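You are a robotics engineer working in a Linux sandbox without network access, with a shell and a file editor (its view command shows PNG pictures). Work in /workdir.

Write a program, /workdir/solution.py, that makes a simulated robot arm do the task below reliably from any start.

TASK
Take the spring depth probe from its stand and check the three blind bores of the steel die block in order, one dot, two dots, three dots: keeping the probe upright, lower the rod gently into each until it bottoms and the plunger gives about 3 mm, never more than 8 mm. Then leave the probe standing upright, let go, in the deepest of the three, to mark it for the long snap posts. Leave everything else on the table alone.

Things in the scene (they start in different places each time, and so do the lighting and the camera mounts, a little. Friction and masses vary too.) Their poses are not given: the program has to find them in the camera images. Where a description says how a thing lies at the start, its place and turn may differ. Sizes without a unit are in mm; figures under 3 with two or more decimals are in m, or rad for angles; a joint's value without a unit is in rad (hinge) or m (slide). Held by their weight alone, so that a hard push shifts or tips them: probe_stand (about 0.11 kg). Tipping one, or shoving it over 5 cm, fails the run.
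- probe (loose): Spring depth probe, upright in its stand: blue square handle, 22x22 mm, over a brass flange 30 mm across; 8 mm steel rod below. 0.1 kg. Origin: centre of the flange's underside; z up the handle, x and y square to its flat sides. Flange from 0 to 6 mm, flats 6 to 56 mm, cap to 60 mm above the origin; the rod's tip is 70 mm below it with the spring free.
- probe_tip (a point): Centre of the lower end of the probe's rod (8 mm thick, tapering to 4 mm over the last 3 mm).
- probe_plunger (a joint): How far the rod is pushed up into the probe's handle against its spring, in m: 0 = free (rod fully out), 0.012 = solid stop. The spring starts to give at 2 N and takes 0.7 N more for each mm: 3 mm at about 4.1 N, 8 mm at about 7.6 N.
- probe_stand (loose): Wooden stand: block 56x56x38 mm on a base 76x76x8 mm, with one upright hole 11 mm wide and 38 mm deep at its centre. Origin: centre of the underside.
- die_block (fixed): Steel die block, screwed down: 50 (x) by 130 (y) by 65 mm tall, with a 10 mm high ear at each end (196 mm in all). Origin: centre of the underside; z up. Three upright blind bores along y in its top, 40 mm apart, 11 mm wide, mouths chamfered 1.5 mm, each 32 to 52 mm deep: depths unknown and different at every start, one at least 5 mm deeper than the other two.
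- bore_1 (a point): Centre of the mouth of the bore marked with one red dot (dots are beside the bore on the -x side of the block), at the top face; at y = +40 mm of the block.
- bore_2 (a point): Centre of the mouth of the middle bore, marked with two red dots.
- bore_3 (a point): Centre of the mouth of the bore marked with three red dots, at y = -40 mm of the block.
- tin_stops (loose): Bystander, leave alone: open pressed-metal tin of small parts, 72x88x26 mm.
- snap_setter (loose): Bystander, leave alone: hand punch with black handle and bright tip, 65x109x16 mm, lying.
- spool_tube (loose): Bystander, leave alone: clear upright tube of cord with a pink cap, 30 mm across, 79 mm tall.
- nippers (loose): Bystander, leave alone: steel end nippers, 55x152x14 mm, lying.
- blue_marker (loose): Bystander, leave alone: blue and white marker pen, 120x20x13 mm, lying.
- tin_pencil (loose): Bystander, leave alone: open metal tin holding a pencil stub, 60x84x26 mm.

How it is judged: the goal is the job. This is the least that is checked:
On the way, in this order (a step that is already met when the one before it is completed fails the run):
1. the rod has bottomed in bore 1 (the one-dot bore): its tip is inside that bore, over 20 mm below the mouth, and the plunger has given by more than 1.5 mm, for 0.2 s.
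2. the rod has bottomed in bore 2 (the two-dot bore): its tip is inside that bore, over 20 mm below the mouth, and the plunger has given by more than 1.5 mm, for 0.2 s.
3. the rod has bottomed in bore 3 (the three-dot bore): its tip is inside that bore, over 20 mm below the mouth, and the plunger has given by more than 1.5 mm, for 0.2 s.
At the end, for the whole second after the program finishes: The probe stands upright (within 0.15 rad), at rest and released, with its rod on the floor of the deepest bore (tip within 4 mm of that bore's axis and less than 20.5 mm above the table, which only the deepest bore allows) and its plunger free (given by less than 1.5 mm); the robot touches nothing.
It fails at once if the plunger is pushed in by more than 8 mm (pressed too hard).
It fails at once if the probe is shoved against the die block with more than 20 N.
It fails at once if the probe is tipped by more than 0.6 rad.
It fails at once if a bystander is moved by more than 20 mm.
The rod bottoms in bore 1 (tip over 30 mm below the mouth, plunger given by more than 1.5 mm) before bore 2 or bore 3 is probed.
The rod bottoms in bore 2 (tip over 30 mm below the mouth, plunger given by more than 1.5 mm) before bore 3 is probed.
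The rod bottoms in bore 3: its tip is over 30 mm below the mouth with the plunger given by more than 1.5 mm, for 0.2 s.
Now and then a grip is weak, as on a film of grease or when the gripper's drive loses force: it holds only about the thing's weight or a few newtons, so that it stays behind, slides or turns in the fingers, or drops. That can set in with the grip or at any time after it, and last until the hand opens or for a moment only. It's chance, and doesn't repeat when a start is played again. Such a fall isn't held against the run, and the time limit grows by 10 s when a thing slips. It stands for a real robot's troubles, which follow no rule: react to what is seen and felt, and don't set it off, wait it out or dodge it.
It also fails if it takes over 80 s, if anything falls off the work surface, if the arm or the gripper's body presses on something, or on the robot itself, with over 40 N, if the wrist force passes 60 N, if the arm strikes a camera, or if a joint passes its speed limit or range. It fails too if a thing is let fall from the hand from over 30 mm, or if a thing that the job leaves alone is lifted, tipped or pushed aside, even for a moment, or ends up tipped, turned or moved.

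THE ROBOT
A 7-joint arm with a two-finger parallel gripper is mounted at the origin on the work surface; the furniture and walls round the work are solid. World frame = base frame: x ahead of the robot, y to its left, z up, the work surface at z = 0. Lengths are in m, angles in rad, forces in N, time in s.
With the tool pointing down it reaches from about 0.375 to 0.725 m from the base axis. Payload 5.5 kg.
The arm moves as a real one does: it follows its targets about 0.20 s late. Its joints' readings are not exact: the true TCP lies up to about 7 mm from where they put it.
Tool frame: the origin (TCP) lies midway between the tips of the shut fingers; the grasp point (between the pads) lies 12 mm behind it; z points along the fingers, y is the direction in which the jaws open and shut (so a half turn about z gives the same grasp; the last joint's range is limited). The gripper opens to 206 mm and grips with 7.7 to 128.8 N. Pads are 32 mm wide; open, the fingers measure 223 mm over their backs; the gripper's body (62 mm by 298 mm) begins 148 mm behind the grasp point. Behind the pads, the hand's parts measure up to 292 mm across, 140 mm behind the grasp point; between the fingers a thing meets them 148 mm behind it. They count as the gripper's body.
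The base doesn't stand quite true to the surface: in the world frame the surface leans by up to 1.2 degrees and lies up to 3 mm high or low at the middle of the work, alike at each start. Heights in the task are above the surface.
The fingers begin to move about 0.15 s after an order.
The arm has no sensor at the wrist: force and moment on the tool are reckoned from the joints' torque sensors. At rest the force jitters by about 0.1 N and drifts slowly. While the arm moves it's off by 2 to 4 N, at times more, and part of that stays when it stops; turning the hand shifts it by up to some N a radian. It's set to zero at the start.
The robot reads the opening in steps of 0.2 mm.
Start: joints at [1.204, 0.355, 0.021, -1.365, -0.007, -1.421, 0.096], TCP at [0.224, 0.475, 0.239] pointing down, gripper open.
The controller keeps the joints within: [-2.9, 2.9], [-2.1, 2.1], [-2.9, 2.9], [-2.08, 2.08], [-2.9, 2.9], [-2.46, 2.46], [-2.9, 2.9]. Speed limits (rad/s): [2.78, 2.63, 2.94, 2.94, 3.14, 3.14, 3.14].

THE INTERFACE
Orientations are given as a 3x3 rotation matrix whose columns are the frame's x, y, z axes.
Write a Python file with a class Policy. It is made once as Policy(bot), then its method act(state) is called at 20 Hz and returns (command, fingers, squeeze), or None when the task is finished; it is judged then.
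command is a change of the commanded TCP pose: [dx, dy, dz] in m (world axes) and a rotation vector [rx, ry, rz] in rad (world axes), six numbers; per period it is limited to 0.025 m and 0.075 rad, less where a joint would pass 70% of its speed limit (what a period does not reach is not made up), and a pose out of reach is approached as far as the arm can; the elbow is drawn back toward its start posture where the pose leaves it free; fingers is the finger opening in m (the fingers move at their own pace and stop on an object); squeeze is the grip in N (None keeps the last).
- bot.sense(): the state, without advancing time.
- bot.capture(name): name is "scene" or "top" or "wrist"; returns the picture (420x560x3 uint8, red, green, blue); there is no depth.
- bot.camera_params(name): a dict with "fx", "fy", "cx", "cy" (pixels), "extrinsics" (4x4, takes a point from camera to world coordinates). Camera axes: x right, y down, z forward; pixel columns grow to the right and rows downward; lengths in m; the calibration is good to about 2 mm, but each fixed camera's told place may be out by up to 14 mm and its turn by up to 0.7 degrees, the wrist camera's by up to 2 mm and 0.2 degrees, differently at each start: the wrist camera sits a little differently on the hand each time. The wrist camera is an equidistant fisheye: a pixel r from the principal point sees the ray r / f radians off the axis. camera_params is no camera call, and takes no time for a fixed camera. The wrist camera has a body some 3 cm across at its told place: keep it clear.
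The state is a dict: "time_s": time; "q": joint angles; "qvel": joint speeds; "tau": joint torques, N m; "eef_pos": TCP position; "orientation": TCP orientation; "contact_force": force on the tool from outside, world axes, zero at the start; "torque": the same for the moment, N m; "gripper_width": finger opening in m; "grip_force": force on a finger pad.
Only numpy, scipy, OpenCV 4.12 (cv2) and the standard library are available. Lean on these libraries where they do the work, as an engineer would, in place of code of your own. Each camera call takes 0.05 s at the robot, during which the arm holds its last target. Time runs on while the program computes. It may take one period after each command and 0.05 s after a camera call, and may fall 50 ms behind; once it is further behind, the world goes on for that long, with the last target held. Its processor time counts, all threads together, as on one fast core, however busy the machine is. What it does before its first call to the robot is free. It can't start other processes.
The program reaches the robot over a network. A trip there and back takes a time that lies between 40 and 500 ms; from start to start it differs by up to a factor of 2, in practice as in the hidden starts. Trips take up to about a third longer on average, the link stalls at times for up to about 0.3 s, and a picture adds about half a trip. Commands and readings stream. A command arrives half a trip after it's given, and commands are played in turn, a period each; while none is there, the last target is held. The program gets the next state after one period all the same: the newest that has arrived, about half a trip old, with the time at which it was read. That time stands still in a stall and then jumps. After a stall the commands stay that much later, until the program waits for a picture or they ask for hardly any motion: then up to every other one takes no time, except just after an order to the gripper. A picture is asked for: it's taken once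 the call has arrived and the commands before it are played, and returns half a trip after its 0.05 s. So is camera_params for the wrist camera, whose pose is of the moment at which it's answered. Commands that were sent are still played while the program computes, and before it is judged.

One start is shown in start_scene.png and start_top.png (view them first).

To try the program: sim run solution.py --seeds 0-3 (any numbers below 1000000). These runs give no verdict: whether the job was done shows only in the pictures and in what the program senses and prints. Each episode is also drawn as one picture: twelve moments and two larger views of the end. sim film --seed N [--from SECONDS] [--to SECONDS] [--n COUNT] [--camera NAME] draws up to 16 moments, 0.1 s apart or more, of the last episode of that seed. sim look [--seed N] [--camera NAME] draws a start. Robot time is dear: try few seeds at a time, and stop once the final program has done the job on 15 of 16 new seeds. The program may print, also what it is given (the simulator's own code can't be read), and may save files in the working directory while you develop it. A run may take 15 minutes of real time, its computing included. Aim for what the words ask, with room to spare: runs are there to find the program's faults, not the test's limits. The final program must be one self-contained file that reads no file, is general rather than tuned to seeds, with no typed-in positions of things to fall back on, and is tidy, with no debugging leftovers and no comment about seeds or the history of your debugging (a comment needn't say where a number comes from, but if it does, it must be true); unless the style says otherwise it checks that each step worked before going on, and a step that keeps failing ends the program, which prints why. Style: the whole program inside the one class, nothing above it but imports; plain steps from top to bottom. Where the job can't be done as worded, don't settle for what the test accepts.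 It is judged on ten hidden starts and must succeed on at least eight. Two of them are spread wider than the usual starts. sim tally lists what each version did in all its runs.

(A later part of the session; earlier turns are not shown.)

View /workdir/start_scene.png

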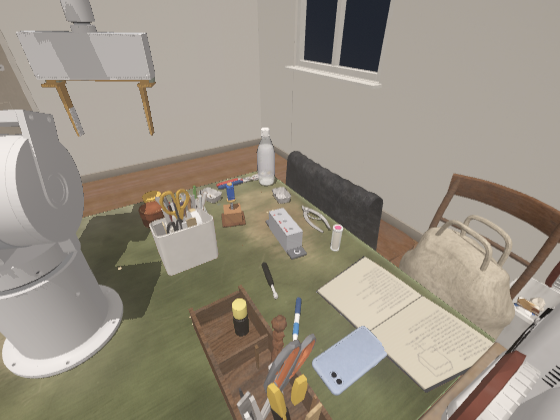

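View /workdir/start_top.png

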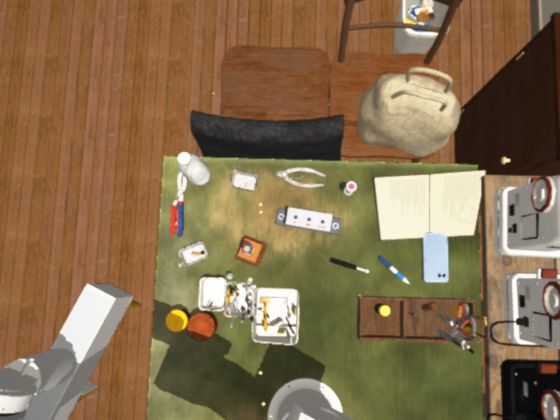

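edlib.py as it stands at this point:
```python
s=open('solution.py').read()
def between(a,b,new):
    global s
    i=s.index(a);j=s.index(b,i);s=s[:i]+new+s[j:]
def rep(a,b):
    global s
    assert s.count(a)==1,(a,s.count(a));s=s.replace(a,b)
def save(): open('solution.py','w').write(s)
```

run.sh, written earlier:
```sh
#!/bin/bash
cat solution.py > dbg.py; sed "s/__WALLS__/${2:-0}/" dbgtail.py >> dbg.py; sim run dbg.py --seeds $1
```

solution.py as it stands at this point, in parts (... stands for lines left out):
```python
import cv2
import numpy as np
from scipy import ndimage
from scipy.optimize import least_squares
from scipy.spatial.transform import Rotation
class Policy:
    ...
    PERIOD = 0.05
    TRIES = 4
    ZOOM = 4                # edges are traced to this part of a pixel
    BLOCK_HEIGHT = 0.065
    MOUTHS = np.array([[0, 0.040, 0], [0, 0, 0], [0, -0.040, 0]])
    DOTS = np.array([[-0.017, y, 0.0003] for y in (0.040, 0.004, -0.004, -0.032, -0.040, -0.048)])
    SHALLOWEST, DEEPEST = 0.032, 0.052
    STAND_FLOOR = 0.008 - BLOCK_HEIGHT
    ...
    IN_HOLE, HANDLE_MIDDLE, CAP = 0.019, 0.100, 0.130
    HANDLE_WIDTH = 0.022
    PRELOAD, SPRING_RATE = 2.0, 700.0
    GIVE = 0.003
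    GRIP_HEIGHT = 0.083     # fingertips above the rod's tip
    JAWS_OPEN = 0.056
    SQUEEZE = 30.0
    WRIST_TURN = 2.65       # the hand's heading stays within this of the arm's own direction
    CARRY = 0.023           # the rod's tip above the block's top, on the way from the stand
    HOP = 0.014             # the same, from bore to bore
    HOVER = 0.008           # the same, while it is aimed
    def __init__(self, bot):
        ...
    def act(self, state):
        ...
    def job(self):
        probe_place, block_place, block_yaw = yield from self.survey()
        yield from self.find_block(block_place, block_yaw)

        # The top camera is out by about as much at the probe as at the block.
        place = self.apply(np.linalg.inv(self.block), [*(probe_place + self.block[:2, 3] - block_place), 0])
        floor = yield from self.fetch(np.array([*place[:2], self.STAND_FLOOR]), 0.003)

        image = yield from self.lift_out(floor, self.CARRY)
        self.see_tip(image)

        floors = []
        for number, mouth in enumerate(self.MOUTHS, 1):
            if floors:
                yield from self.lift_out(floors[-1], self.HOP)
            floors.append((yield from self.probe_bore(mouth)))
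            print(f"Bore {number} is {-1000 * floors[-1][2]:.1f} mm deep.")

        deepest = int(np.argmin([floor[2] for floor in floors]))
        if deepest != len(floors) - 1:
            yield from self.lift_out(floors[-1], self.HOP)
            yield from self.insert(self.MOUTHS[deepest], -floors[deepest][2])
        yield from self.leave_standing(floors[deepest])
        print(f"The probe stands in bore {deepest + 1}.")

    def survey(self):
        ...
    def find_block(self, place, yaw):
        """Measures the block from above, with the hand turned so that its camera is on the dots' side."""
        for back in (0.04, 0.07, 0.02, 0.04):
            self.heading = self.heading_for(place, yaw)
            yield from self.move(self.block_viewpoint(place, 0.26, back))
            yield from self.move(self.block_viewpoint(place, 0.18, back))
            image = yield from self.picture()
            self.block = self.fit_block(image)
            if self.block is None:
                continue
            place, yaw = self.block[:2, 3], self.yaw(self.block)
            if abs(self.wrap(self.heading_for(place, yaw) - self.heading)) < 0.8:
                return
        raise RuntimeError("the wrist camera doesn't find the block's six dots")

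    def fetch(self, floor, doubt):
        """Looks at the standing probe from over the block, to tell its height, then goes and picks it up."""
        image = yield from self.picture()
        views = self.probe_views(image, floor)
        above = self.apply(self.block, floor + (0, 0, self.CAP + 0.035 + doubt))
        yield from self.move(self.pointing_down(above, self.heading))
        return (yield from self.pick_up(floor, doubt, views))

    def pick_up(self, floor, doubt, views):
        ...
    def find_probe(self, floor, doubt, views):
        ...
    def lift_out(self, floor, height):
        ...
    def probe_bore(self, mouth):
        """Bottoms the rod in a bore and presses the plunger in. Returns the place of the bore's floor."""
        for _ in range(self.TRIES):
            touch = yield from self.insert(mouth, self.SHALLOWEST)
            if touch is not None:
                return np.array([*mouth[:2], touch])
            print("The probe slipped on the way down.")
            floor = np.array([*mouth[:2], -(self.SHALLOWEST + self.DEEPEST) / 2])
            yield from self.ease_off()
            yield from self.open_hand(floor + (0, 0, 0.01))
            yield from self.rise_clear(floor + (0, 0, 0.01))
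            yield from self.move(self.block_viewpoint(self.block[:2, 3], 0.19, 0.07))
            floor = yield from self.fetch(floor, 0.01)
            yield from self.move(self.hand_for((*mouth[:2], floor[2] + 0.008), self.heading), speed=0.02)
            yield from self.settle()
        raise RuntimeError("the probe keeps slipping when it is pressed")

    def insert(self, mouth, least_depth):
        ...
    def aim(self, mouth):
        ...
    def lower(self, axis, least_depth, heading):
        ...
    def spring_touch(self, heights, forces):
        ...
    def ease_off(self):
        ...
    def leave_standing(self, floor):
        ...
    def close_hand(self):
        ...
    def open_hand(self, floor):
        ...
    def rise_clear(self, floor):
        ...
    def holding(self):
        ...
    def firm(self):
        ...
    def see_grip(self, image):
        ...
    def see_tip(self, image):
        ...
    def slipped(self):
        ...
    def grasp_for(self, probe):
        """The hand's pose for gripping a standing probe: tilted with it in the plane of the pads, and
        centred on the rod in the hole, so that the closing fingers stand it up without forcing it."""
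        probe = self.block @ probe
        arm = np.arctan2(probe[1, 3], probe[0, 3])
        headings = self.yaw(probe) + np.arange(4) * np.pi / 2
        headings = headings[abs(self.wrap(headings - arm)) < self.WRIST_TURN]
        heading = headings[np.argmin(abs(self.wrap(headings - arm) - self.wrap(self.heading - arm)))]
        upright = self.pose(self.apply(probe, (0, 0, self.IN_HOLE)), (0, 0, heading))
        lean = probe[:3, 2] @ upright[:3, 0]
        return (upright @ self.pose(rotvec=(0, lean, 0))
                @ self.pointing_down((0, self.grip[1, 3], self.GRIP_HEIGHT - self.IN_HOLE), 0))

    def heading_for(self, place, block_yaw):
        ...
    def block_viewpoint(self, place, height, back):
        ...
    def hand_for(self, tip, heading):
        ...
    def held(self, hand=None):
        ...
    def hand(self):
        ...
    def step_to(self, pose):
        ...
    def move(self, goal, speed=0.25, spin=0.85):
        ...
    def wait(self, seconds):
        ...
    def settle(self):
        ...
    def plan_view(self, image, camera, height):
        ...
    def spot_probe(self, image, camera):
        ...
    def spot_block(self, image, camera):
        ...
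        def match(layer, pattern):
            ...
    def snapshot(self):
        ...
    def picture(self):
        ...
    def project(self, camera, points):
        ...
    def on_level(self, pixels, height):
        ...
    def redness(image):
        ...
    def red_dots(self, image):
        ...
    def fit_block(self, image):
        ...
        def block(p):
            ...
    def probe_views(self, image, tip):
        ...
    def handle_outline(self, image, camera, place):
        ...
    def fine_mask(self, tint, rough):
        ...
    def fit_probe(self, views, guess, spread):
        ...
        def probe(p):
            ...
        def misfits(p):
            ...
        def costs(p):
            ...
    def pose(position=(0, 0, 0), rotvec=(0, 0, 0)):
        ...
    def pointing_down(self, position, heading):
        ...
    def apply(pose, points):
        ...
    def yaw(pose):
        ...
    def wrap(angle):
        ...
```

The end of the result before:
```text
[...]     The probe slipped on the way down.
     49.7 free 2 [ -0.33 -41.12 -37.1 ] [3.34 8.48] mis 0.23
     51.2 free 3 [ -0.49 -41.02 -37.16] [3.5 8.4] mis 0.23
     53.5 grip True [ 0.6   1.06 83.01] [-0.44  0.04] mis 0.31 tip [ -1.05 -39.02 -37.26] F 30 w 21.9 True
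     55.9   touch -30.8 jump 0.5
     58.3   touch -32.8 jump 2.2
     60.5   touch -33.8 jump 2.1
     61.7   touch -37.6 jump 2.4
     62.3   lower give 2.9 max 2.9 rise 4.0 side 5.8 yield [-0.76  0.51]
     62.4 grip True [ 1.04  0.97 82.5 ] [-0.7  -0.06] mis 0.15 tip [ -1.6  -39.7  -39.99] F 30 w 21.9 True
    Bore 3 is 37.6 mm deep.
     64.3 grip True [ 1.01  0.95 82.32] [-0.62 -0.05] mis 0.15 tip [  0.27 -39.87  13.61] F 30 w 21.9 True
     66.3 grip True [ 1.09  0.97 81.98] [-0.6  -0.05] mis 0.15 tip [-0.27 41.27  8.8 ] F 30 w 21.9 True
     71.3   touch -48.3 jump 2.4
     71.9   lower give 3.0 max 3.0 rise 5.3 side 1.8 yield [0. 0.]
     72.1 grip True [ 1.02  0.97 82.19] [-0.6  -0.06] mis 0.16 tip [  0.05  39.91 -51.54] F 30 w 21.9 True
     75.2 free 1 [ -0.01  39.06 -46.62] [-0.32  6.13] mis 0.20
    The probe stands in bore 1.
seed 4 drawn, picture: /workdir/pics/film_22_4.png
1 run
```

```bash
cd /workdir; cat > ed.py <<'E'
from edlib import *
rep("self.STAND_FLOOR]), 0.003)","self.STAND_FLOOR]), 0.002)")
rep("if abs(self.wrap(self.heading_for(place, yaw) - self.heading)) < 0.8:","if abs(self.wrap(yaw + np.pi - self.heading)) < 1.15:")
rep("        yield from self.move(self.pointing_down(above, self.heading))\n","""        arm = np.arctan2(above[1], above[0])
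        heading = np.clip(self.heading, arm - self.WRIST_TURN, arm + self.WRIST_TURN)
        yield from self.move(self.pointing_down(above, heading))
""")
between("        headings = self.yaw(probe) +","        upright =",'''        turns = self.wrap(self.yaw(probe) - arm + np.arange(4) * np.pi / 2)
        heading = min(arm + turns[abs(turns) < self.WRIST_TURN], key=lambda option: abs(option - self.heading))
''')
rep('''            yield from self.move(self.hand_for((*mouth[:2], floor[2] + 0.008), self.heading), speed=0.02)
            yield from self.settle()
''','''            if np.linalg.norm(floor[:2] - mouth[:2]) > 0.01:
                yield from self.lift_out(floor, self.HOP)
            else:
                yield from self.move(self.hand_for((*mouth[:2], floor[2] + 0.008), self.heading), speed=0.02)
                yield from self.picture()
''')
save()
E
python3 ed.py; cat solution.py; ./run.sh 127 | grep -v "grip True"
```

```text
import cv2
import numpy as np
from scipy import ndimage
from scipy.optimize import least_squares
from scipy.spatial.transform import Rotation


class Policy:
    """Probes the three bores of the die block and leaves the probe standing in the deepest.

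    The steps are generators that yield one motion command per period; job() lists them in order.
    Poses are 4x4 matrices. Places are kept in the block's frame, whose origin is the mouth of the
    middle bore; the red dots tie that frame to the arm's readings anew in each picture near them.
    """

    PERIOD = 0.05
    TRIES = 4
    ZOOM = 4                # edges are traced to this part of a pixel

    BLOCK_HEIGHT = 0.065
    MOUTHS = np.array([[0, 0.040, 0], [0, 0, 0], [0, -0.040, 0]])
    DOTS = np.array([[-0.017, y, 0.0003] for y in (0.040, 0.004, -0.004, -0.032, -0.040, -0.048)])
    SHALLOWEST, DEEPEST = 0.032, 0.052
    STAND_FLOOR = 0.008 - BLOCK_HEIGHT

    # The probe's frame here has its origin at the rod's tip, spring free.
    IN_HOLE, HANDLE_MIDDLE, CAP = 0.019, 0.100, 0.130
    HANDLE_WIDTH = 0.022
    PRELOAD, SPRING_RATE = 2.0, 700.0
    GIVE = 0.003

    GRIP_HEIGHT = 0.083     # fingertips above the rod's tip
    JAWS_OPEN = 0.056
    SQUEEZE = 30.0
    WRIST_TURN = 2.65       # the hand's heading stays within this of the arm's own direction
    CARRY = 0.023           # the rod's tip above the block's top, on the way from the stand
    HOP = 0.014             # the same, from bore to bore
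    HOVER = 0.008           # the same, while it is aimed

    def __init__(self, bot):
        cv2.setNumThreads(1)
        self.bot = bot
        self.state = bot.sense()
        self.jaws = self.JAWS_OPEN
        self.target = self.lens = self.mount = self.block = self.heading = None
        self.grip = self.pointing_down((0, 0, self.GRIP_HEIGHT), 0)     # the probe in the hand's frame
        self.first_grip = self.first_misfit = None
        self.tip_error = np.eye(4)      # from where the handle puts the tip to where it is seen
        self.dots_seen = False
        self.given = 0.0

        # The blue handle and its brass cap as they show in pictures.
        angles = np.linspace(0, 2 * np.pi, 32, endpoint=False)
        circle = np.c_[np.cos(angles), np.sin(angles)]
        section = 0.0079 * np.sign(circle + 1e-6) + 0.0025 * circle
        self.directions = circle.T
        self.shapes = (np.vstack([np.c_[section, np.full(32, z)] for z in (0.080, 0.126)]),
                       np.c_[0.008 * circle, np.full(32, self.CAP)])
        self.steps = self.job()

    def act(self, state):
        self.state = state
        try:
            return next(self.steps), self.jaws, self.SQUEEZE
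        except StopIteration:
            return None
        except RuntimeError as reason:
            print("Stopped:", reason)
            return None

    # ---------------------------------------------------------------- the job

    def job(self):
        probe_place, block_place, block_yaw = yield from self.survey()
        yield from self.find_block(block_place, block_yaw)

        # The top camera is out by about as much at the probe as at the block.
        place = self.apply(np.linalg.inv(self.block), [*(probe_place + self.block[:2, 3] - block_place), 0])
        floor = yield from self.fetch(np.array([*place[:2], self.STAND_FLOOR]), 0.002)

        image = yield from self.lift_out(floor, self.CARRY)
        self.see_tip(image)

        floors = []
        for number, mouth in enumerate(self.MOUTHS, 1):
            if floors:
                yield from self.lift_out(floors[-1], self.HOP)
            floors.append((yield from self.probe_bore(mouth)))
            print(f"Bore {number} is {-1000 * floors[-1][2]:.1f} mm deep.")

        deepest = int(np.argmin([floor[2] for floor in floors]))
        if deepest != len(floors) - 1:
            yield from self.lift_out(floors[-1], self.HOP)
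            yield from self.insert(self.MOUTHS[deepest], -floors[deepest][2])
        yield from self.leave_standing(floors[deepest])
        print(f"The probe stands in bore {deepest + 1}.")

    def survey(self):
        """Rough places of the probe and the block, and the block's yaw, from the top camera."""
        image, camera = self.bot.capture("top"), self.bot.camera_params("top")
        yield from self.wait(0.4)
        self.lens = self.bot.camera_params("wrist")
        self.state = self.bot.sense()
        self.target = self.hand()
        self.mount = np.linalg.inv(self.target) @ self.lens["extrinsics"]
        return self.spot_probe(image, camera), *self.spot_block(image, camera)

    def find_block(self, place, yaw):
        """Measures the block from above, with the hand turned so that its camera is on the dots' side."""
        for back in (0.04, 0.07, 0.02, 0.04):
            self.heading = self.heading_for(place, yaw)
            yield from self.move(self.block_viewpoint(place, 0.26, back))
            yield from self.move(self.block_viewpoint(place, 0.18, back))
            image = yield from self.picture()
            self.block = self.fit_block(image)
            if self.block is None:
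                continue
            place, yaw = self.block[:2, 3], self.yaw(self.block)
            if abs(self.wrap(yaw + np.pi - self.heading)) < 1.15:
                return
        raise RuntimeError("the wrist camera doesn't find the block's six dots")

    def fetch(self, floor, doubt):
        """Looks at the standing probe from over the block, to tell its height, then goes and picks it up."""
        image = yield from self.picture()
        views = self.probe_views(image, floor)
        above = self.apply(self.block, floor + (0, 0, self.CAP + 0.035 + doubt))
        arm = np.arctan2(above[1], above[0])
        heading = np.clip(self.heading, arm - self.WRIST_TURN, arm + self.WRIST_TURN)
        yield from self.move(self.pointing_down(above, heading))
        return (yield from self.pick_up(floor, doubt, views))

    def pick_up(self, floor, doubt, views):
        """Grips the probe that stands in a hole and sets it upright. Returns the place of the hole's floor.

        floor is where the tip is expected, to within doubt in height; views are those taken of it so far.
        """
        for _ in range(self.TRIES):
            probe = yield from self.find_probe(floor, doubt, views)
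            if self.target[2, 3] > self.block[2, 3] + probe[2, 3] + self.CAP:
                yield from self.move(self.pose((0, 0, 0.062)) @ self.grasp_for(probe))
                probe = yield from self.find_probe(floor, doubt, views)
            yield from self.move(self.grasp_for(probe), speed=0.07)
            yield from self.settle()
            yield from self.close_hand()

            self.grip = self.pointing_down((0, self.grip[1, 3], self.GRIP_HEIGHT), 0)
            self.first_grip = None
            if self.see_grip(self.snapshot()) and not self.slipped():
                held = self.held()
                floor = np.array([*self.apply(held, (0, 0, self.IN_HOLE))[:2], held[2, 3]])
                yield from self.move(self.hand_for(floor, self.yaw(self.target)), spin=0.2)
                return floor
            print("The grip isn't sound.")
            on_flange = self.state["gripper_width"] > self.HANDLE_WIDTH + 0.004
            floor, doubt, views = probe[:3, 3] + (0, 0, 0.005 * on_flange), 0.001, []
            yield from self.open_hand(floor)
        raise RuntimeError("the probe can't be gripped")

    def find_probe(self, floor, doubt, views):
        """The pose of the probe that stands below the hand, from a new view, which is added to views."""
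        for _ in range(self.TRIES):
            image = yield from self.picture()
            view = self.probe_views(image, floor)
            if not view:
                continue
            fits = [self.fit_probe(view, self.pose(floor, (0, 0, yaw)), (0.05, 0.05, doubt, 0.1, 0.1, 1))
                    for yaw in (-0.5, 0, 0.5)]
            probe, misfit = min(fits, key=lambda fit: np.nanmean(abs(fit[1])))
            if np.nanmean(abs(misfit)) < 1 and probe[2, 2] > np.cos(0.3):
                views += view
                guess = self.pose((*probe[:2, 3], floor[2]), (0, 0, self.yaw(probe)))
                return self.fit_probe(views, guess, (0.05, 0.05, doubt, 0.1, 0.1, 0.5))[0]
        raise RuntimeError("the probe isn't standing where it should be")

    def lift_out(self, floor, height):
        """Draws the probe out of its hole; if it slips, puts it back and grips it anew. Returns the last picture."""
        for _ in range(self.TRIES):
            yield from self.ease_off()
            heading = self.yaw(self.target)
            sagged = False
            for command in self.move(self.hand_for((*floor[:2], height), heading), speed=0.045):
                yield command
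                sagged = not self.firm()
                if sagged:
                    break
            yield from self.wait(0.1)
            image = self.snapshot()
            holding = self.see_grip(image)
            if holding and not sagged and not self.slipped():
                return image
            print("The probe slipped on the way up.")
            yield from self.settle()
            if holding and self.held()[2, 3] > floor[2] + 0.005:
                yield from self.lower(floor[:2], -floor[2], heading)
                yield from self.ease_off()
                if self.see_grip(self.snapshot()) and self.held()[2, 3] > floor[2] + 0.015:
                    continue
            yield from self.open_hand(floor)
            floor = yield from self.pick_up(floor, 0.001, [])
        raise RuntimeError("the probe keeps slipping when it is lifted")

    def probe_bore(self, mouth):
        """Bottoms the rod in a bore and presses the plunger in. Returns the place of the bore's floor."""
        for _ in range(self.TRIES):
            touch = yield from self.insert(mouth, self.SHALLOWEST)
            if touch is not None:
                return np.array([*mouth[:2], touch])
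            print("The probe slipped on the way down.")
            floor = np.array([*mouth[:2], -(self.SHALLOWEST + self.DEEPEST) / 2])
            yield from self.ease_off()
            yield from self.open_hand(floor + (0, 0, 0.01))
            yield from self.rise_clear(floor + (0, 0, 0.01))
            yield from self.move(self.block_viewpoint(self.block[:2, 3], 0.19, 0.07))
            floor = yield from self.fetch(floor, 0.01)
            if np.linalg.norm(floor[:2] - mouth[:2]) > 0.01:
                yield from self.lift_out(floor, self.HOP)
            else:
                yield from self.move(self.hand_for((*mouth[:2], floor[2] + 0.008), self.heading), speed=0.02)
                yield from self.picture()
        raise RuntimeError("the probe keeps slipping when it is pressed")

    def insert(self, mouth, least_depth):
        """Puts the rod on a bore's floor. Returns the floor's height, or None if the probe slipped meanwhile."""
        for _ in range(self.TRIES):
            if self.held()[2, 3] > 0:
                yield from self.aim(mouth)
            touch = yield from self.lower(mouth[:2], least_depth, self.heading)
            slid = self.grip[2, 3] - self.first_grip[2, 3]
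            if not self.see_grip(self.snapshot()):
                return None
            if self.held()[2, 3] < 0.008 - self.SHALLOWEST:
                return None if touch is None or self.slipped() else touch + slid
            print("The rod caught before the bottom.")
            self.given = 0.0
            yield from self.move(self.hand_for((*self.held()[:2, 3], self.HOP), self.heading), speed=0.04)
            yield from self.settle()
        raise RuntimeError("the rod doesn't reach the bottom of the bore")

    def aim(self, mouth):
        """Carries the rod's tip to just over a mouth, judged from pictures that show both the probe and the dots."""
        height = self.held(self.target)[2, 3]
        yield from self.move(self.hand_for(mouth + (0, 0, height), self.heading), speed=0.15)
        height -= self.HOP - self.HOVER     # unseen, it goes down no further than the plunger can take up
        for _ in range(self.TRIES):
            yield from self.move(self.hand_for(mouth + (0, 0, height), self.heading), speed=0.02)
            image = yield from self.picture()
            if not self.see_grip(image):
                return
            tip = self.held()[:3, 3]
            if tip[2] < -0.010 or (self.dots_seen and np.linalg.norm(tip[:2] - mouth[:2]) < 0.003):
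                return
            height = min(self.HOVER, tip[2] + 0.003)
        raise RuntimeError("the rod can't be aimed at the bore")

    def lower(self, axis, least_depth, heading):
        """Lowers the upright rod until its spring gives by GIVE. Returns the tip's height at the touch, or None.

        The command never leads the newest reading by more than the plunger can safely take up.
        """
        height = self.held(self.target)[2, 3]
        yield from self.move(self.hand_for((*axis, height), heading))
        readings = {}
        aside = np.zeros(2)
        self.given = 0.0
        while height > -self.DEEPEST - 0.018 and self.holding():
            now = self.held()[2, 3]
            readings[self.state["time_s"]] = (now, *self.state["contact_force"] @ self.block[:3, :3])
            heights, forces = np.hsplit(np.array(list(readings.values())), [1])

            touch = self.spring_touch(heights[:, 0], forces[:, 2])
            if touch is not None:
                touch, free_force = touch
                height = touch - self.GIVE
                yield from self.move(self.hand_for((*(axis + aside), height), heading))
                yield from self.settle()
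                yield from self.wait(0.2)
                given = (self.state["contact_force"][2] - free_force - self.PRELOAD) / self.SPRING_RATE
                if given > 0.45 * self.GIVE:
                    self.given = given
                    return touch
                continue

            # Give way to a push from the hole's wall.
            side = (forces[-3:].mean(axis=0) - np.median(forces[:20], axis=0))[:2]
            push = np.linalg.norm(side)
            if push > 2 and now < 0.003:
                aside = np.clip(aside + side / push * min(push - 2, 3) * 3e-5, -0.002, 0.002)

            speed, lead = (0.014, 0.0057) if height > 0.005 - least_depth else (0.008, 0.0046)
            height -= np.clip(0.4 * (lead - (now - height)), 0, speed * self.PERIOD)
            yield self.step_to(self.hand_for((*(axis + aside), height), heading))
        return None

    def spring_touch(self, heights, forces):
        """(height, force) at which the tip met something, if the newest reading shows that it has.

        The preload shows as a step in the force; a rod that rubs on the wall shows only the spring's slope.
        """
        if len(forces) > 3 and heights[-3] - heights[-1] < 0.004 and forces[-1] - forces[-3] > 0.75 * self.PRELOAD:
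< truncated lines 301-420 >
...ck, 0, 0))
        pose[:2, 3] *= min(1, (0.79 - height / 2) / np.linalg.norm(pose[:2, 3]))
        return pose

    def hand_for(self, tip, heading):
        """The hand's pose that puts the held probe upright with its tip at a place."""
        return self.block @ self.pose(tip, (0, 0, heading - self.yaw(self.block))) @ np.linalg.inv(self.grip @ self.tip_error)

    def held(self, hand=None):
        """The pose of the held probe."""
        return np.linalg.inv(self.block) @ (self.hand() if hand is None else hand) @ self.grip @ self.tip_error

    # ---------------------------------------------------------------- the arm

    def hand(self):
        pose = self.pose(self.state["eef_pos"])
        pose[:3, :3] = self.state["orientation"]
        return pose

    def step_to(self, pose):
        shift = pose[:3, 3] - self.target[:3, 3]
        turn = Rotation.from_matrix(pose[:3, :3] @ self.target[:3, :3].T).as_rotvec()
        self.target = pose
        return np.r_[shift, turn]

    def move(self, goal, speed=0.25, spin=0.85):
        """A straight move with a smooth start and stop; the hand turns the way that its last joint allows."""
        start = self.target
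        arms = [np.arctan2(pose[1, 3], pose[0, 3]) for pose in (start, goal)]
        turn = self.wrap(self.yaw(goal) - arms[1]) - self.wrap(self.yaw(start) - arms[0]) + arms[1] - arms[0]
        turned = self.pose(rotvec=(0, 0, turn)) @ start
        tilt = Rotation.from_matrix(turned[:3, :3].T @ goal[:3, :3]).as_rotvec()
        shift = goal[:3, 3] - start[:3, 3]
        distance = np.linalg.norm(shift)
        duration = max(distance / speed, 2.8 * np.sqrt(distance), np.hypot(turn, np.linalg.norm(tilt)) / spin)
        for u in np.linspace(0, 1, int(duration / self.PERIOD) + 2)[1:]:
            share = u * u * (3 - 2 * u)
            pose = self.pose(rotvec=(0, 0, turn * share)) @ start @ self.pose(rotvec=tilt * share)
            pose[:3, 3] = start[:3, 3] + shift * share
            yield self.step_to(pose)

    def wait(self, seconds):
        for _ in range(round(seconds / self.PERIOD)):
            yield np.zeros(6)

    def settle(self):
        """Waits until the hand has come to rest at its target."""
        for _ in range(int(1.5 / self.PERIOD)):
            before = self.state
            yield np.zeros(6)
            miss = self.state["eef_pos"] - self.target[:3, 3]
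            travel = np.linalg.norm(self.state["eef_pos"] - before["eef_pos"])
            still = travel < 0.003 * (self.state["time_s"] - before["time_s"])
            if still and abs(miss[2]) < 0.0007 and np.linalg.norm(miss) < 0.0015:
                return
        if np.linalg.norm(miss) > 0.008 and still:
            raise RuntimeError("the arm doesn't reach its target")

    # ---------------------------------------------------------------- the top camera

    def plan_view(self, image, camera, height):
        """The top picture redrawn on a 3 mm grid over the arm's reach at a height, and the grid's places."""
        x, y = np.mgrid[0.33:0.82:0.003, -0.48:0.48:0.003]
        p = self.apply(np.linalg.inv(camera["extrinsics"]), np.dstack([x, y, np.full_like(x, height)]))
        u = camera["fx"] * p[..., 0] / p[..., 2] + camera["cx"]
        v = camera["fy"] * p[..., 1] / p[..., 2] + camera["cy"]
        return cv2.remap(image, np.float32(u), np.float32(v), cv2.INTER_LINEAR), np.c_[x.ravel(), y.ravel()]

    def spot_probe(self, image, camera):
        """The place where blue and brass lie together amid wood."""
        plan, places = self.plan_view(image, camera, 0.125)
        hue, saturation, value = cv2.split(cv2.cvtColor(plan, cv2.COLOR_RGB2HSV))
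        blue = np.float32((hue > 100) & (hue < 125) & (saturation > 90) & (value > 40))
        wood = np.float32((hue > 5) & (hue < 18) & (saturation > 110) & (value > 50))
        brass = np.float32((hue > 14) & (hue < 33) & (saturation > 90) & (value > 100))
        score = cv2.blur(blue, (9, 9)) * cv2.blur(brass, (7, 7)) * cv2.blur(wood, (23, 23)) ** 2
        if score.max() < 1e-4:
            raise RuntimeError("the top camera shows no probe")
        return places[score.argmax()]

    def spot_block(self, image, camera):
        """The place and yaw that best match a pale oblong with three dark bores and the red dots on it."""
        plan, places = self.plan_view(image, camera, self.BLOCK_HEIGHT)
        pale = np.float32(plan.min(axis=2))
        dark = cv2.morphologyEx(pale, cv2.MORPH_BLACKHAT, np.ones((7, 7), np.uint8))
        red = self.redness(np.float32(plan)).clip(0.005, 0.04)
        x, y = np.mgrid[-24:25, -24:25] * 0.003

        def match(layer, pattern):
            return np.pad(cv2.matchTemplate(layer, np.float32(pattern), cv2.TM_CCOEFF_NORMED).clip(0), 24)

        found = []
        for yaw in np.arange(-np.pi, np.pi, np.pi / 20):
            across, along = x * np.cos(yaw) + y * np.sin(yaw), y * np.cos(yaw) - x * np.sin(yaw)
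            face = (abs(across) < 0.025) & (abs(along) < 0.065)
            bores, dots = (sum(np.exp(-((across - a) ** 2 + (along - b) ** 2) / size ** 2) for a, b, _ in spots)
                           for spots, size in ((self.MOUTHS, 0.006), (self.DOTS, 0.004)))
            score = match(pale, face - bores) ** 2 * (match(dark, bores) + match(red, dots))
            found.append((score.max(), places[score.argmax()], yaw))
        score, place, yaw = max(found, key=lambda candidate: candidate[0])
        if score < 0.2:
            raise RuntimeError("the top camera shows no die block")
        return place, yaw

    # ---------------------------------------------------------------- the wrist camera

    def snapshot(self):
        image = np.float32(self.bot.capture("wrist"))
        self.state = self.bot.sense()
        return image

    def picture(self):
        """A wrist picture, taken at rest. Dots that show close by correct the block's place."""
        yield from self.settle()
        image = self.snapshot()
        self.dots_seen = False
        if self.block is not None and np.linalg.norm(self.state["eef_pos"][:2] - self.block[:2, 3]) < 0.09:
            dots = self.apply(self.block, self.DOTS)
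            gaps = self.on_level(self.red_dots(image), dots[0, 2])[:, None] - dots[:, :2]
            gaps = gaps[np.linalg.norm(gaps, axis=2) < 0.0038]
            if len(gaps):
                self.block = self.pose((*np.median(gaps, axis=0), 0)) @ self.block
                self.dots_seen = True
        return image

    def project(self, camera, points):
        """Pixels of points that are given in the same frame as the camera's pose."""
        p = (np.atleast_2d(points) - camera[:3, 3]) @ camera[:3, :3]
        r = np.hypot(p[:, :1], p[:, 1:2]) + 1e-12
        angles = p[:, :2] * np.arctan2(r, p[:, 2:]) / r
        return angles * (self.lens["fx"], self.lens["fy"]) + (self.lens["cx"], self.lens["cy"])

    def on_level(self, pixels, height):
        """World x and y at which the rays through pixels meet a level plane."""
        camera = self.hand() @ self.mount
        angles = (pixels - (self.lens["cx"], self.lens["cy"])) / (self.lens["fx"], self.lens["fy"])
        r = np.linalg.norm(angles, axis=1, keepdims=True)
        rays = np.hstack([angles * np.sinc(r / np.pi), np.cos(r)]) @ camera[:3, :3].T
        return camera[:2, 3] + rays[:, :2] * (height - camera[2, 3]) / rays[:, 2:]

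    @staticmethod
    def redness(image):
        r, g, b = cv2.split(image)
        return (r - g - abs(g - b)) / (r + g + b + 30)

    def red_dots(self, image):
        """Pixel centres of the small round red spots in a picture."""
        red = self.redness(image)
        stats = cv2.connectedComponentsWithStats(np.uint8(red > 0.1))[2]
        dots = []
        for u, v, w, h, area in stats[1:]:
            if 6 <= area <= 80 and abs(w - h) <= 2 and min(u, v) > 0:
                row, column = ndimage.center_of_mass((red[v - 1:v + h + 1, u - 1:u + w + 1] - 0.04).clip(0))
                dots.append((u - 1 + column, v - 1 + row))
        return np.reshape(dots, (-1, 2))

    def fit_block(self, image):
        """The block's pose in the world from a picture that shows all six dots, or None."""
        pixels = self.red_dots(image)
        points = self.on_level(pixels, self.BLOCK_HEIGHT)
        camera = self.hand() @ self.mount
        along = self.DOTS[:, 1] - self.DOTS[-1, 1]

        def block(p):
            return self.pose(p[:3], (0, 0, p[3]))

        spans = np.linalg.norm(points[:, None] - points, axis=2)
        for first, last in np.argwhere(abs(spans / along[0] - 1) < 0.08):
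            line = (points[first] - points[last]) / along[0]
            gaps = np.linalg.norm(points[last] + np.outer(along, line)[:, None] - points, axis=2)
            if gaps.min(axis=1).max() < 0.002:
                seen = pixels[gaps.argmin(axis=1)]
                guess = [*points[last], self.BLOCK_HEIGHT, np.arctan2(-line[0], line[1])]
                return block(least_squares(
                    lambda p: (self.project(camera, self.apply(block(p), self.DOTS)) - seen).ravel(), guess).x)
        return None

    def probe_views(self, image, tip):
        """[(camera, outline)] if the picture just taken shows the probe's handle above about this tip, else []."""
        camera = np.linalg.inv(self.block) @ self.hand() @ self.mount
        outline = self.handle_outline(image, camera, tip + (0, 0, self.HANDLE_MIDDLE))
        return [] if outline is None else [(camera, outline)]

    def handle_outline(self, image, camera, place):
        """How far the blue handle near a place, and its cap, reach in each of self.directions, or None."""
        r, g, b = cv2.split(image)
        blue = np.uint8(((b - r) / (r + g + b + 30) > 0.1) & (b > g))
        _, labels, stats, centres = cv2.connectedComponentsWithStats(cv2.dilate(blue, np.ones((5, 5), np.uint8)))
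        distances = np.linalg.norm(centres - self.project(camera, place), axis=1)
        for k in 1 + np.argsort(distances[1:]):
            u, v, w, h, area = stats[k]
            if distances[k] > 70 or area < 200 or max(w, h) > 130 or min(u, v, blue.shape[1] - u - w) < 3:
                continue
            box = np.s_[v - 3:v + h + 3, u - 3:u + w + 3]
            mask = self.fine_mask(b[box] - r[box], blue[box] & (labels[box] == k))
            if not mask.any():
                continue
            handle = cv2.convexHull(cv2.findNonZero(mask))
            hole = cv2.fillConvexPoly(np.zeros_like(mask), handle, 1) - mask
            hole = cv2.morphologyEx(hole, cv2.MORPH_OPEN, cv2.getStructuringElement(cv2.MORPH_ELLIPSE, (21, 21)))
            cap = max(cv2.findContours(hole, cv2.RETR_EXTERNAL, cv2.CHAIN_APPROX_SIMPLE)[0],
                      key=cv2.contourArea, default=None)
            if cap is not None and cv2.contourArea(cap) > 0.1 * cv2.contourArea(handle):
                reach = np.array([(((edge[:, 0] + 0.5) / self.ZOOM + (u - 3.5, v - 3.5)) @ self.directions).max(axis=0)
                                  for edge in (handle, cap)])
                reach[1, reach[0] - reach[1] < 3] = np.nan     # no blue behind the cap's edge here
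                return reach
        return None

    def fine_mask(self, tint, rough):
        """An enlarged copy of a rough mask, with its edge halfway between the tints on the two sides."""
        patch = np.ones((5, 5), np.uint8)
        high, low = cv2.dilate(tint, patch), cv2.erode(tint, patch)
        side = np.where(cv2.erode(rough, patch), high - low + 1e-3, tint - (high + low) / 2)
        side = np.where(cv2.dilate(rough, patch), side, low - high - 1e-3)
        mask = np.uint8(cv2.resize(side, None, fx=self.ZOOM, fy=self.ZOOM) > 0)
        count, parts = cv2.connectedComponents(mask)
        core = cv2.resize(rough, None, fx=self.ZOOM, fy=self.ZOOM, interpolation=cv2.INTER_NEAREST)
        return mask & (np.bincount(parts[core > 0], minlength=count) > 3 * self.ZOOM ** 2)[parts]

    def fit_probe(self, views, guess, spread):
        """The probe's pose that best explains (camera, outline) views, and its misfits in pixels.

        spread says how far it may be from the guess: shifts along and turns about the axes of its handle.
        """
        middle, back = (self.pose((0, 0, sign * self.HANDLE_MIDDLE)) for sign in (1, -1))

        def probe(p):
            return guess @ middle @ self.pose(p[:3], p[3:]) @ back

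        def misfits(p):
            pose = probe(p)
            return np.concatenate([(self.project(camera, self.apply(pose, shape)) @ self.directions).max(axis=0) - reach
                                   for camera, outline in views for shape, reach in zip(self.shapes, outline)])

        def costs(p):
            pixels = np.nan_to_num(misfits(p))
            return np.r_[pixels / (1 + (pixels / 0.4) ** 2) ** 0.25, p / spread]

        fit = least_squares(costs, np.zeros(6), x_scale=[0.001] * 3 + [0.02] * 3, ftol=1e-4, max_nfev=30)
        return probe(fit.x), misfits(fit.x)

    # ---------------------------------------------------------------- geometry

    @staticmethod
    def pose(position=(0, 0, 0), rotvec=(0, 0, 0)):
        pose = np.eye(4)
        pose[:3, :3] = cv2.Rodrigues(np.array(rotvec, float))[0]
        pose[:3, 3] = position
        return pose

    def pointing_down(self, position, heading):
        return self.pose(position, (0, 0, heading)) @ np.diag([1.0, -1.0, -1.0, 1.0])

    @staticmethod
    def apply(pose, points):
        return np.asarray(points) @ pose[:3, :3].T + pose[:3, 3]

    @staticmethod
    def yaw(pose):
        return np.arctan2(pose[1, 0], pose[0, 0])

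    @staticmethod
    def wrap(angle):
        return (angle + np.pi) % (2 * np.pi) - np.pi
seed 127: ran (68.51 s, 0.18 s of it while the program computed)
  peaks (forces smoothed over 0.04 s; joint_speed as a share of its limit): {'wrist_N': 3.7, 'joint_speed': 0.29}
  printed:
      0.6 name 525_282_959
      7.0 block (array([529.54, -87.42,  56.67]), 18) head -149
     10.0 free 1 [111.03 355.53 -56.32] [3.85 0.22] mis 0.18
     12.1 free 2 [110.84 355.72 -55.09] [3.75 0.09] mis 0.24
    The probe slipped on the way up.
     17.7   touch -55.8 jump 2.2
     18.3   lower give 2.7 max 2.7 rise 5.0 side 2.0 yield [-0.  0.]
     19.8 free 1 [109.38 354.52 -54.69] [4.64 7.69] mis 0.29
     23.9 tip_error [0.11 0.32]
     34.7   touch -49.1 jump 2.0
     35.3   lower give 3.0 max 3.0 rise 3.3 side 2.0 yield [-0.  0.]
    Bore 1 is 49.3 mm deep.
     43.5   touch -36.1 jump 2.4
     44.1   lower give 2.8 max 2.8 rise 4.1 side 2.4 yield [-0.   -0.02]
    Bore 2 is 35.9 mm deep.
     53.9   touch -43.9 jump 2.5
     54.5   lower give 2.8 max 2.8 rise 3.4 side 1.5 yield [-0.  0.]
    Bore 3 is 44.1 mm deep.
     63.9   touch -49.7 jump 2.7
     64.5   lower give 2.8 max 2.8 rise 4.9 side 2.1 yield [-0.  0.]
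     67.1 free 1 [ -0.44  40.21 -49.09] [5.51 0.55] mis 0.14
    The probe stands in bore 1.
seed 127 drawn, picture: /workdir/pics/film_23_127.png
1 run
```

```bash
cd /workdir; cat > ed.py <<'E'
from edlib import *
between("        turn = self.wrap(self.yaw(goal) - arms[1])","        turned =",'''        wrist_turn = self.wrap(self.yaw(goal) - arms[1]) - self.wrap(self.yaw(start) - arms[0])
        turn = wrist_turn + arms[1] - arms[0]
''')
rep("        duration = max(distance / speed, 2.8 * np.sqrt(distance), np.hypot(turn, np.linalg.norm(tilt)) / spin)\n","""        angle = max(np.hypot(turn, np.linalg.norm(tilt)), 0.75 * abs(wrist_turn))
        duration = max(distance / speed, 2.8 * np.sqrt(distance), angle / spin)
""")
rep("        return self.block @ self.pose(tip, (0, 0, heading - self.yaw(self.block))) @ np.linalg.inv(self.grip @ self.tip_error)","""        probe = self.block @ self.pose(tip, (0, 0, heading - self.yaw(self.block)))
        return probe @ np.linalg.inv(self.grip @ self.tip_error)""")
rep("        self.given = 0.0\n\n        # The blue","        self.given = 0.0                # how far the plunger is pressed in\n\n        # The blue")
rep('''            return np.concatenate([(self.project(camera, self.apply(pose, shape)) @ self.directions).max(axis=0) - reach
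                                   for camera, outline in views for shape, reach in zip(self.shapes, outline)])''','''            return np.concatenate([self.reach(self.project(camera, self.apply(pose, shape))) - seen
                                   for camera, outline in views for shape, seen in zip(self.shapes, outline)])''')
between("                reach = np.array([(((edge","        return None\n\n    def fine_mask",'''                outline = np.array([self.reach((edge[:, 0] + 0.5) / self.ZOOM + (u - 3.5, v - 3.5))
                                    for edge in (handle, cap)])
                outline[1, outline[0] - outline[1] < 3] = np.nan    # no blue beyond the cap's edge here
                return outline
''')
rep("    def fine_mask(",'''    def reach(self, pixels):
        return (pixels @ self.directions).max(axis=0)

    def fine_mask(''')
rep('''        """Draws the probe out of its hole; if it slips, puts it back and grips it anew. Returns the last picture."""''','''        """Draws the probe out of its hole and returns a picture of it; if it slips, puts it back and grips it anew."""''')
rep("def spring_touch(self, heights, forces):","def spring_touch(self, heights, forces):")
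save()
E
python3 ed.py; awk 'length>120{print FILENAME": "FNR}' solution.py; cat >> dbgtail.py <<'E'
    def leave_standing(s,f):
        yield from super().leave_standing(f)
        yield from s.wait(.8);yield from s.find_probe(f,.002,[])
E
./run.sh 200-203 | grep -v "grip True"; sed -n 298,425p solution.py
```

```text
seed 200: ran (52.29 s, 0.28 s of it while the program computed)
  peaks (forces smoothed over 0.04 s; joint_speed as a share of its limit): {'wrist_N': 8.34, 'joint_speed': 0.5}
  printed:
      0.7 name 579_207_917
      5.1 block (array([651.61,  53.77,  59.97]), -15) head 150
      7.9 free 2 [-99.64 153.7  -56.22] [-4.34 -4.05] mis 0.98
     10.1 free 3 [-99.31 153.51 -56.48] [-4.59 -3.99] mis 0.71
     14.7 tip_error [ 0.03 -1.24]
     24.7   touch -36.6 jump 1.9
     25.3   lower give 3.2 max 3.2 rise 3.7 side 4.5 yield [-0.01  0.03]
    Bore 1 is 36.6 mm deep.
     34.8   touch -42.7 jump 2.6
     35.4   lower give 2.7 max 2.8 rise 4.3 side 2.1 yield [-0.  0.]
    Bore 2 is 42.1 mm deep.
     46.2   touch -50.6 jump 1.9
     46.9   lower give 2.8 max 2.8 rise 4.4 side 2.0 yield [-0.  0.]
    Bore 3 is 50.2 mm deep.
     49.8 free 1 [  0.38 -41.41 -50.84] [-0.91 -1.51] mis 0.19
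     50.9 free 1 [  0.41 -41.52 -51.02] [-0.92 -1.37] mis 0.18
    The probe stands in bore 3.
seed 201: ran (47.14 s, 0.28 s of it while the program computed)
  peaks (forces smoothed over 0.04 s; joint_speed as a share of its limit): {'wrist_N': 3.78, 'joint_speed': 0.56}
  printed:
      0.6 name 630_207_911
      4.7 block (array([493.34,  63.7 ,  57.49]), 4) head 154
      7.2 free 2 [162.65 123.68 -55.71] [2.47 0.45] mis 0.22
      9.1 free 3 [162.02 123.14 -55.82] [3.02 0.92] mis 0.22
     13.2 tip_error [0.16 0.75]
     21.2   touch -36.7 jump 2.8
     21.9   lower give 2.8 max 2.8 rise 5.2 side 1.9 yield [-0. -0.]
    Bore 1 is 37.2 mm deep.
     30.7   touch -41.5 jump 1.7
     31.3   lower give 2.8 max 2.8 rise 4.3 side 2.1 yield [ 0. -0.]
    Bore 2 is 42.1 mm deep.
     41.6   touch -52.0 jump 2.4
     42.2   lower give 2.8 max 2.8 rise 3.4 side 3.6 yield [0.46 1.  ]
    Bore 3 is 52.2 mm deep.
     44.8 free 1 [  0.26 -39.5  -51.88] [ 1.97 -5.57] mis 0.17
     45.7 free 1 [  0.57 -39.81 -52.03] [ 1.77 -5.41] mis 0.16
    The probe stands in bore 3.
seed 202: ran (58.7 s, 0.24 s of it while the program computed)
  peaks (forces smoothed over 0.04 s; joint_speed as a share of its limit): {'wrist_N': 4.06, 'joint_speed': 0.55}
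  printed:
      0.6 name 516_291_990
      5.2 block (array([441.44, -24.69,  54.85]), 8) head 142
      8.0 free 1 [115.94 317.97 -55.82] [-5.66 -2.79] mis 0.19
     10.3 free 2 [113.   318.57 -51.43] [-4.61 -2.16] mis 0.58
     15.4 tip_error [-0.3 -0.8]
     20.4   touch 0.1 jump 1.7
     24.5   touch -38.2 jump 2.2
     25.2   lower give 3.0 max 3.0 rise 4.4 side 1.6 yield [-0.  0.]
    Bore 1 is 38.5 mm deep.
     34.8   touch -47.4 jump 2.2
     35.4   lower give 2.9 max 2.9 rise 3.9 side 2.1 yield [ 0. -0.]
    Bore 2 is 47.7 mm deep.
     43.5   touch -33.9 jump 2.2
     44.1   lower give 2.8 max 2.8 rise 3.8 side 1.4 yield [ 0. -0.]
    Bore 3 is 34.2 mm deep.
     52.9   touch -47.6 jump 2.0
     53.5   lower give 2.8 max 2.8 rise 3.6 side 2.3 yield [0.04 0.  ]
     56.3 free 1 [ -0.99  -0.58 -48.1 ] [4.25 4.09] mis 0.15
     57.3 free 1 [ -1.2   -0.87 -47.96] [4.4  4.27] mis 0.15
    The probe stands in bore 2.
seed 203: ran (72.64 s, 0.29 s of it while the program computed)
  peaks (forces smoothed over 0.04 s; joint_speed as a share of its limit): {'wrist_N': 5.28, 'joint_speed': 0.56}
  printed:
      0.6 name 564_264_1002
      5.6 block (array([442.47,  33.95,  56.09]), -13) head 153
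      7.8 free 2 [ 87.75 247.84 -55.46] [-5.59 -4.02] mis 0.22
      9.8 free 3 [ 87.31 247.15 -54.62] [-5.34 -3.72] mis 0.33
     15.1 tip_error [-0.11  0.33]
     24.3   touch -41.6 jump 4.2
     25.0   lower give 3.0 max 3.1 rise 4.5 side 2.3 yield [0.01 0.01]
    Bore 1 is 42.0 mm deep.
     31.7   touch -21.1 jump 1.5
     35.6   touch -50.4 jump 2.0
     36.2   lower give 2.8 max 2.8 rise 3.4 side 3.1 yield [-0.05  0.02]
    The probe slipped on the way down.
     41.9 free 2 [  0.49   1.36 -50.12] [-2.59 -6.18] mis 0.18
     43.0 free 3 [  0.54   1.05 -50.07] [-2.63 -5.95] mis 0.19
     47.1   touch -42.2 jump 1.5
     48.5   touch -50.0 jump 2.1
     49.1   lower give 2.8 max 2.8 rise 3.5 side 5.7 yield [-0.01 -0.01]
    Bore 2 is 50.0 mm deep.
     57.6   touch -36.3 jump 2.4
     58.2   lower give 2.8 max 2.8 rise 4.4 side 2.1 yield [0. 0.]
    Bore 3 is 36.7 mm deep.
     66.8   touch -50.4 jump 1.5
     67.4   lower give 2.8 max 2.8 rise 3.8 side 2.2 yield [-0.  0.]
     70.0 free 1 [ -0.8   -1.18 -49.77] [2.98 5.35] mis 0.14
     71.2 free 1 [ -0.66  -1.22 -49.71] [2.87 5.41] mis 0.12
    The probe stands in bore 2.
seed 200 drawn, picture: /workdir/pics/film_27_200.png
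seed 201 drawn, picture: /workdir/pics/film_27_201.png
seed 202 drawn, picture: /workdir/pics/film_27_202.png
seed 203 drawn, picture: /workdir/pics/film_27_203.png
4 run
        The preload shows as a step in the force; a rod that rubs on the wall shows only the spring's slope.
        """
        if len(forces) > 3 and heights[-3] - heights[-1] < 0.004 and forces[-1] - forces[-3] > 0.75 * self.PRELOAD:
            return heights[-2:].mean(), forces[-3]
        earlier = (heights > heights[-1] + 0.003) & (heights < heights[-1] + 0.010)
        if earlier.any():
            free = np.median(forces[earlier])
            if forces[-1] - free > 1.3 * self.PRELOAD:
                return heights[-1] + (forces[-1] - free - self.PRELOAD) / self.SPRING_RATE, free
        return None

    def ease_off(self):
        """Raises the hand until the spring is free."""
        if self.given > 0:
            yield from self.move(self.pose((0, 0, self.GIVE)) @ self.target, speed=0.01)
            yield from self.wait(0.15)
            self.given = 0.0

    def leave_standing(self, floor):
        """Lets go, draws back, and checks that the probe stands on the bore's floor."""
        yield from self.ease_off()
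        yield from self.open_hand(floor)
        yield from self.rise_clear(floor)
        probe = yield from self.find_probe(floor, 0.002, [])
        if probe[2, 2] < np.cos(0.15) or np.linalg.norm(probe[:3, 3] - floor) > 0.006:
            raise RuntimeError("the probe doesn't stand on the floor of the bore")

    # ---------------------------------------------------------------- the hand

    def close_hand(self):
        self.jaws = 0.0
        for _ in range(int(2.5 / self.PERIOD)):
            yield np.zeros(6)
            if self.state["grip_force"] > 0.9 * self.SQUEEZE:
                return

    def open_hand(self, floor):
        """Lets go of the probe that stands on a floor; fingertips near its top are drawn clear of it."""
        self.jaws = self.JAWS_OPEN
        for _ in range(int(2.5 / self.PERIOD)):
            yield np.zeros(6)
            if self.state["gripper_width"] > self.JAWS_OPEN - 0.004:
                break
        else:
            raise RuntimeError("the hand doesn't open")
        if self.target[2, 3] > self.block[2, 3] + floor[2] + self.CAP - 0.010:
            yield from self.rise_clear(floor)

    def rise_clear(self, floor):
        rise = self.block[2, 3] + floor[2] + self.CAP + 0.025 - self.target[2, 3]
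        yield from self.move(self.pose((0, 0, max(rise, 0))) @ self.target, speed=0.08)

    def holding(self):
        return abs(self.state["gripper_width"] - self.HANDLE_WIDTH) < 0.002

    def firm(self):
        return self.state["grip_force"] > 0.8 * self.SQUEEZE

    def see_grip(self, image):
        """Measures how the probe sits between the fingers; False if they don't hold it.

        The first picture of a grip is the reference: later ones only tell how the probe has moved since.
        """
        outline = self.handle_outline(image, self.mount, self.apply(self.grip, (0, 0, self.HANDLE_MIDDLE)))
        if outline is None or not self.holding():
            return False
        if self.first_grip is None:
            grip, misfit = self.fit_probe([(self.mount, outline)], self.grip, (0.002, 0.002, 0.0002, 0.002, 0.03, 0.02))
            self.first_grip, self.first_misfit = grip, np.nan_to_num(misfit).reshape(2, -1).clip(-0.7, 0.7)
        else:
            views = [(self.mount, outline + self.first_misfit)]
            grip, misfit = self.fit_probe(views, self.first_grip, (0.003, 0.0005, 0.02, 0.003, 0.1, 0.02))
        if np.nanmean(abs(misfit)) > 1.2:
            return False
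        self.grip = grip
        return True

    def see_tip(self, image):
        """Refines the tip's place in the hand from the rod's grey end, which shows against the stand's wood.

        Sideways the rod's end is the better guide; forward, it and the handle count alike.
        """
        front = self.apply(self.grip, (0.004, 0, 0.003))
        pixel = self.project(self.mount, front)[0]
        u, v = np.round(pixel).astype(int) - (10, 7)
        r, _, b = cv2.split(image[v:v + 19, u:u + 21])
        grey = b - r * np.median(b / (r + 1))       # nothing on wood, be it lit or shaded
        rod = self.fine_mask(grey, np.uint8(b > 0.85 * r))
        contours = cv2.findContours(rod, cv2.RETR_EXTERNAL, cv2.CHAIN_APPROX_NONE)[0]
        if contours:
            edge = (max(contours, key=cv2.contourArea)[:, 0] + 0.5) / self.ZOOM + (u - 0.5, v - 0.5)
            (left, top), (right, _) = edge.min(axis=0), edge.max(axis=0)
            error = np.array([top, (left + right) / 2]) - pixel[::-1]
            if 5 < right - left < 12 and abs(error).max() < 4:
                scale = np.linalg.norm(front - self.mount[:3, 3]) / self.lens["fx"]
                self.tip_error = self.pose((*(-scale * error * (0.5, 1)), 0))

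    def slipped(self):
        """Whether the probe has slid or turned in the fingers, or their force has sagged."""
        moved = np.linalg.inv(self.first_grip) @ self.grip
        return abs(moved[2, 3]) > 0.002 or abs(moved[0, 2]) > 0.04 or not self.firm()

    def grasp_for(self, probe):
        """The hand's pose for gripping a standing probe: tilted with it in the plane of the pads, and
        centred on the rod in the hole, so that the closing fingers stand it up without forcing it."""
        probe = self.block @ probe
        arm = np.arctan2(probe[1, 3], probe[0, 3])
        turns = self.wrap(self.yaw(probe) - arm + np.arange(4) * np.pi / 2)
        heading = min(arm + turns[abs(turns) < self.WRIST_TURN], key=lambda option: abs(option - self.heading))
        upright = self.pose(self.apply(probe, (0, 0, self.IN_HOLE)), (0, 0, heading))
        lean = probe[:3, 2] @ upright[:3, 0]
        return (upright @ self.pose(rotvec=(0, lean, 0))
                @ self.pointing_down((0, self.grip[1, 3], self.GRIP_HEIGHT - self.IN_HOLE), 0))

    def heading_for(self, place, block_yaw):
        """The heading nearest to the block's dotted side that the wrist allows."""
        arm = np.arctan2(place[1], place[0])
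        turn = self.wrap(block_yaw + np.pi - arm - 0.4) + 0.4
        return arm + np.clip(turn, 0.2 - self.WRIST_TURN, self.WRIST_TURN - 0.1)

    def block_viewpoint(self, place, height, back):
        """A hand pose over the block, drawn back so that the fingers hide little, and well within reach."""
        pose = self.pointing_down((*place, height), self.heading) @ self.pose((-back, 0, 0))
        pose[:2, 3] *= min(1, (0.79 - height / 2) / np.linalg.norm(pose[:2, 3]))
        return pose

    def hand_for(self, tip, heading):
        """The hand's pose that puts the held probe upright with its tip at a place."""
```

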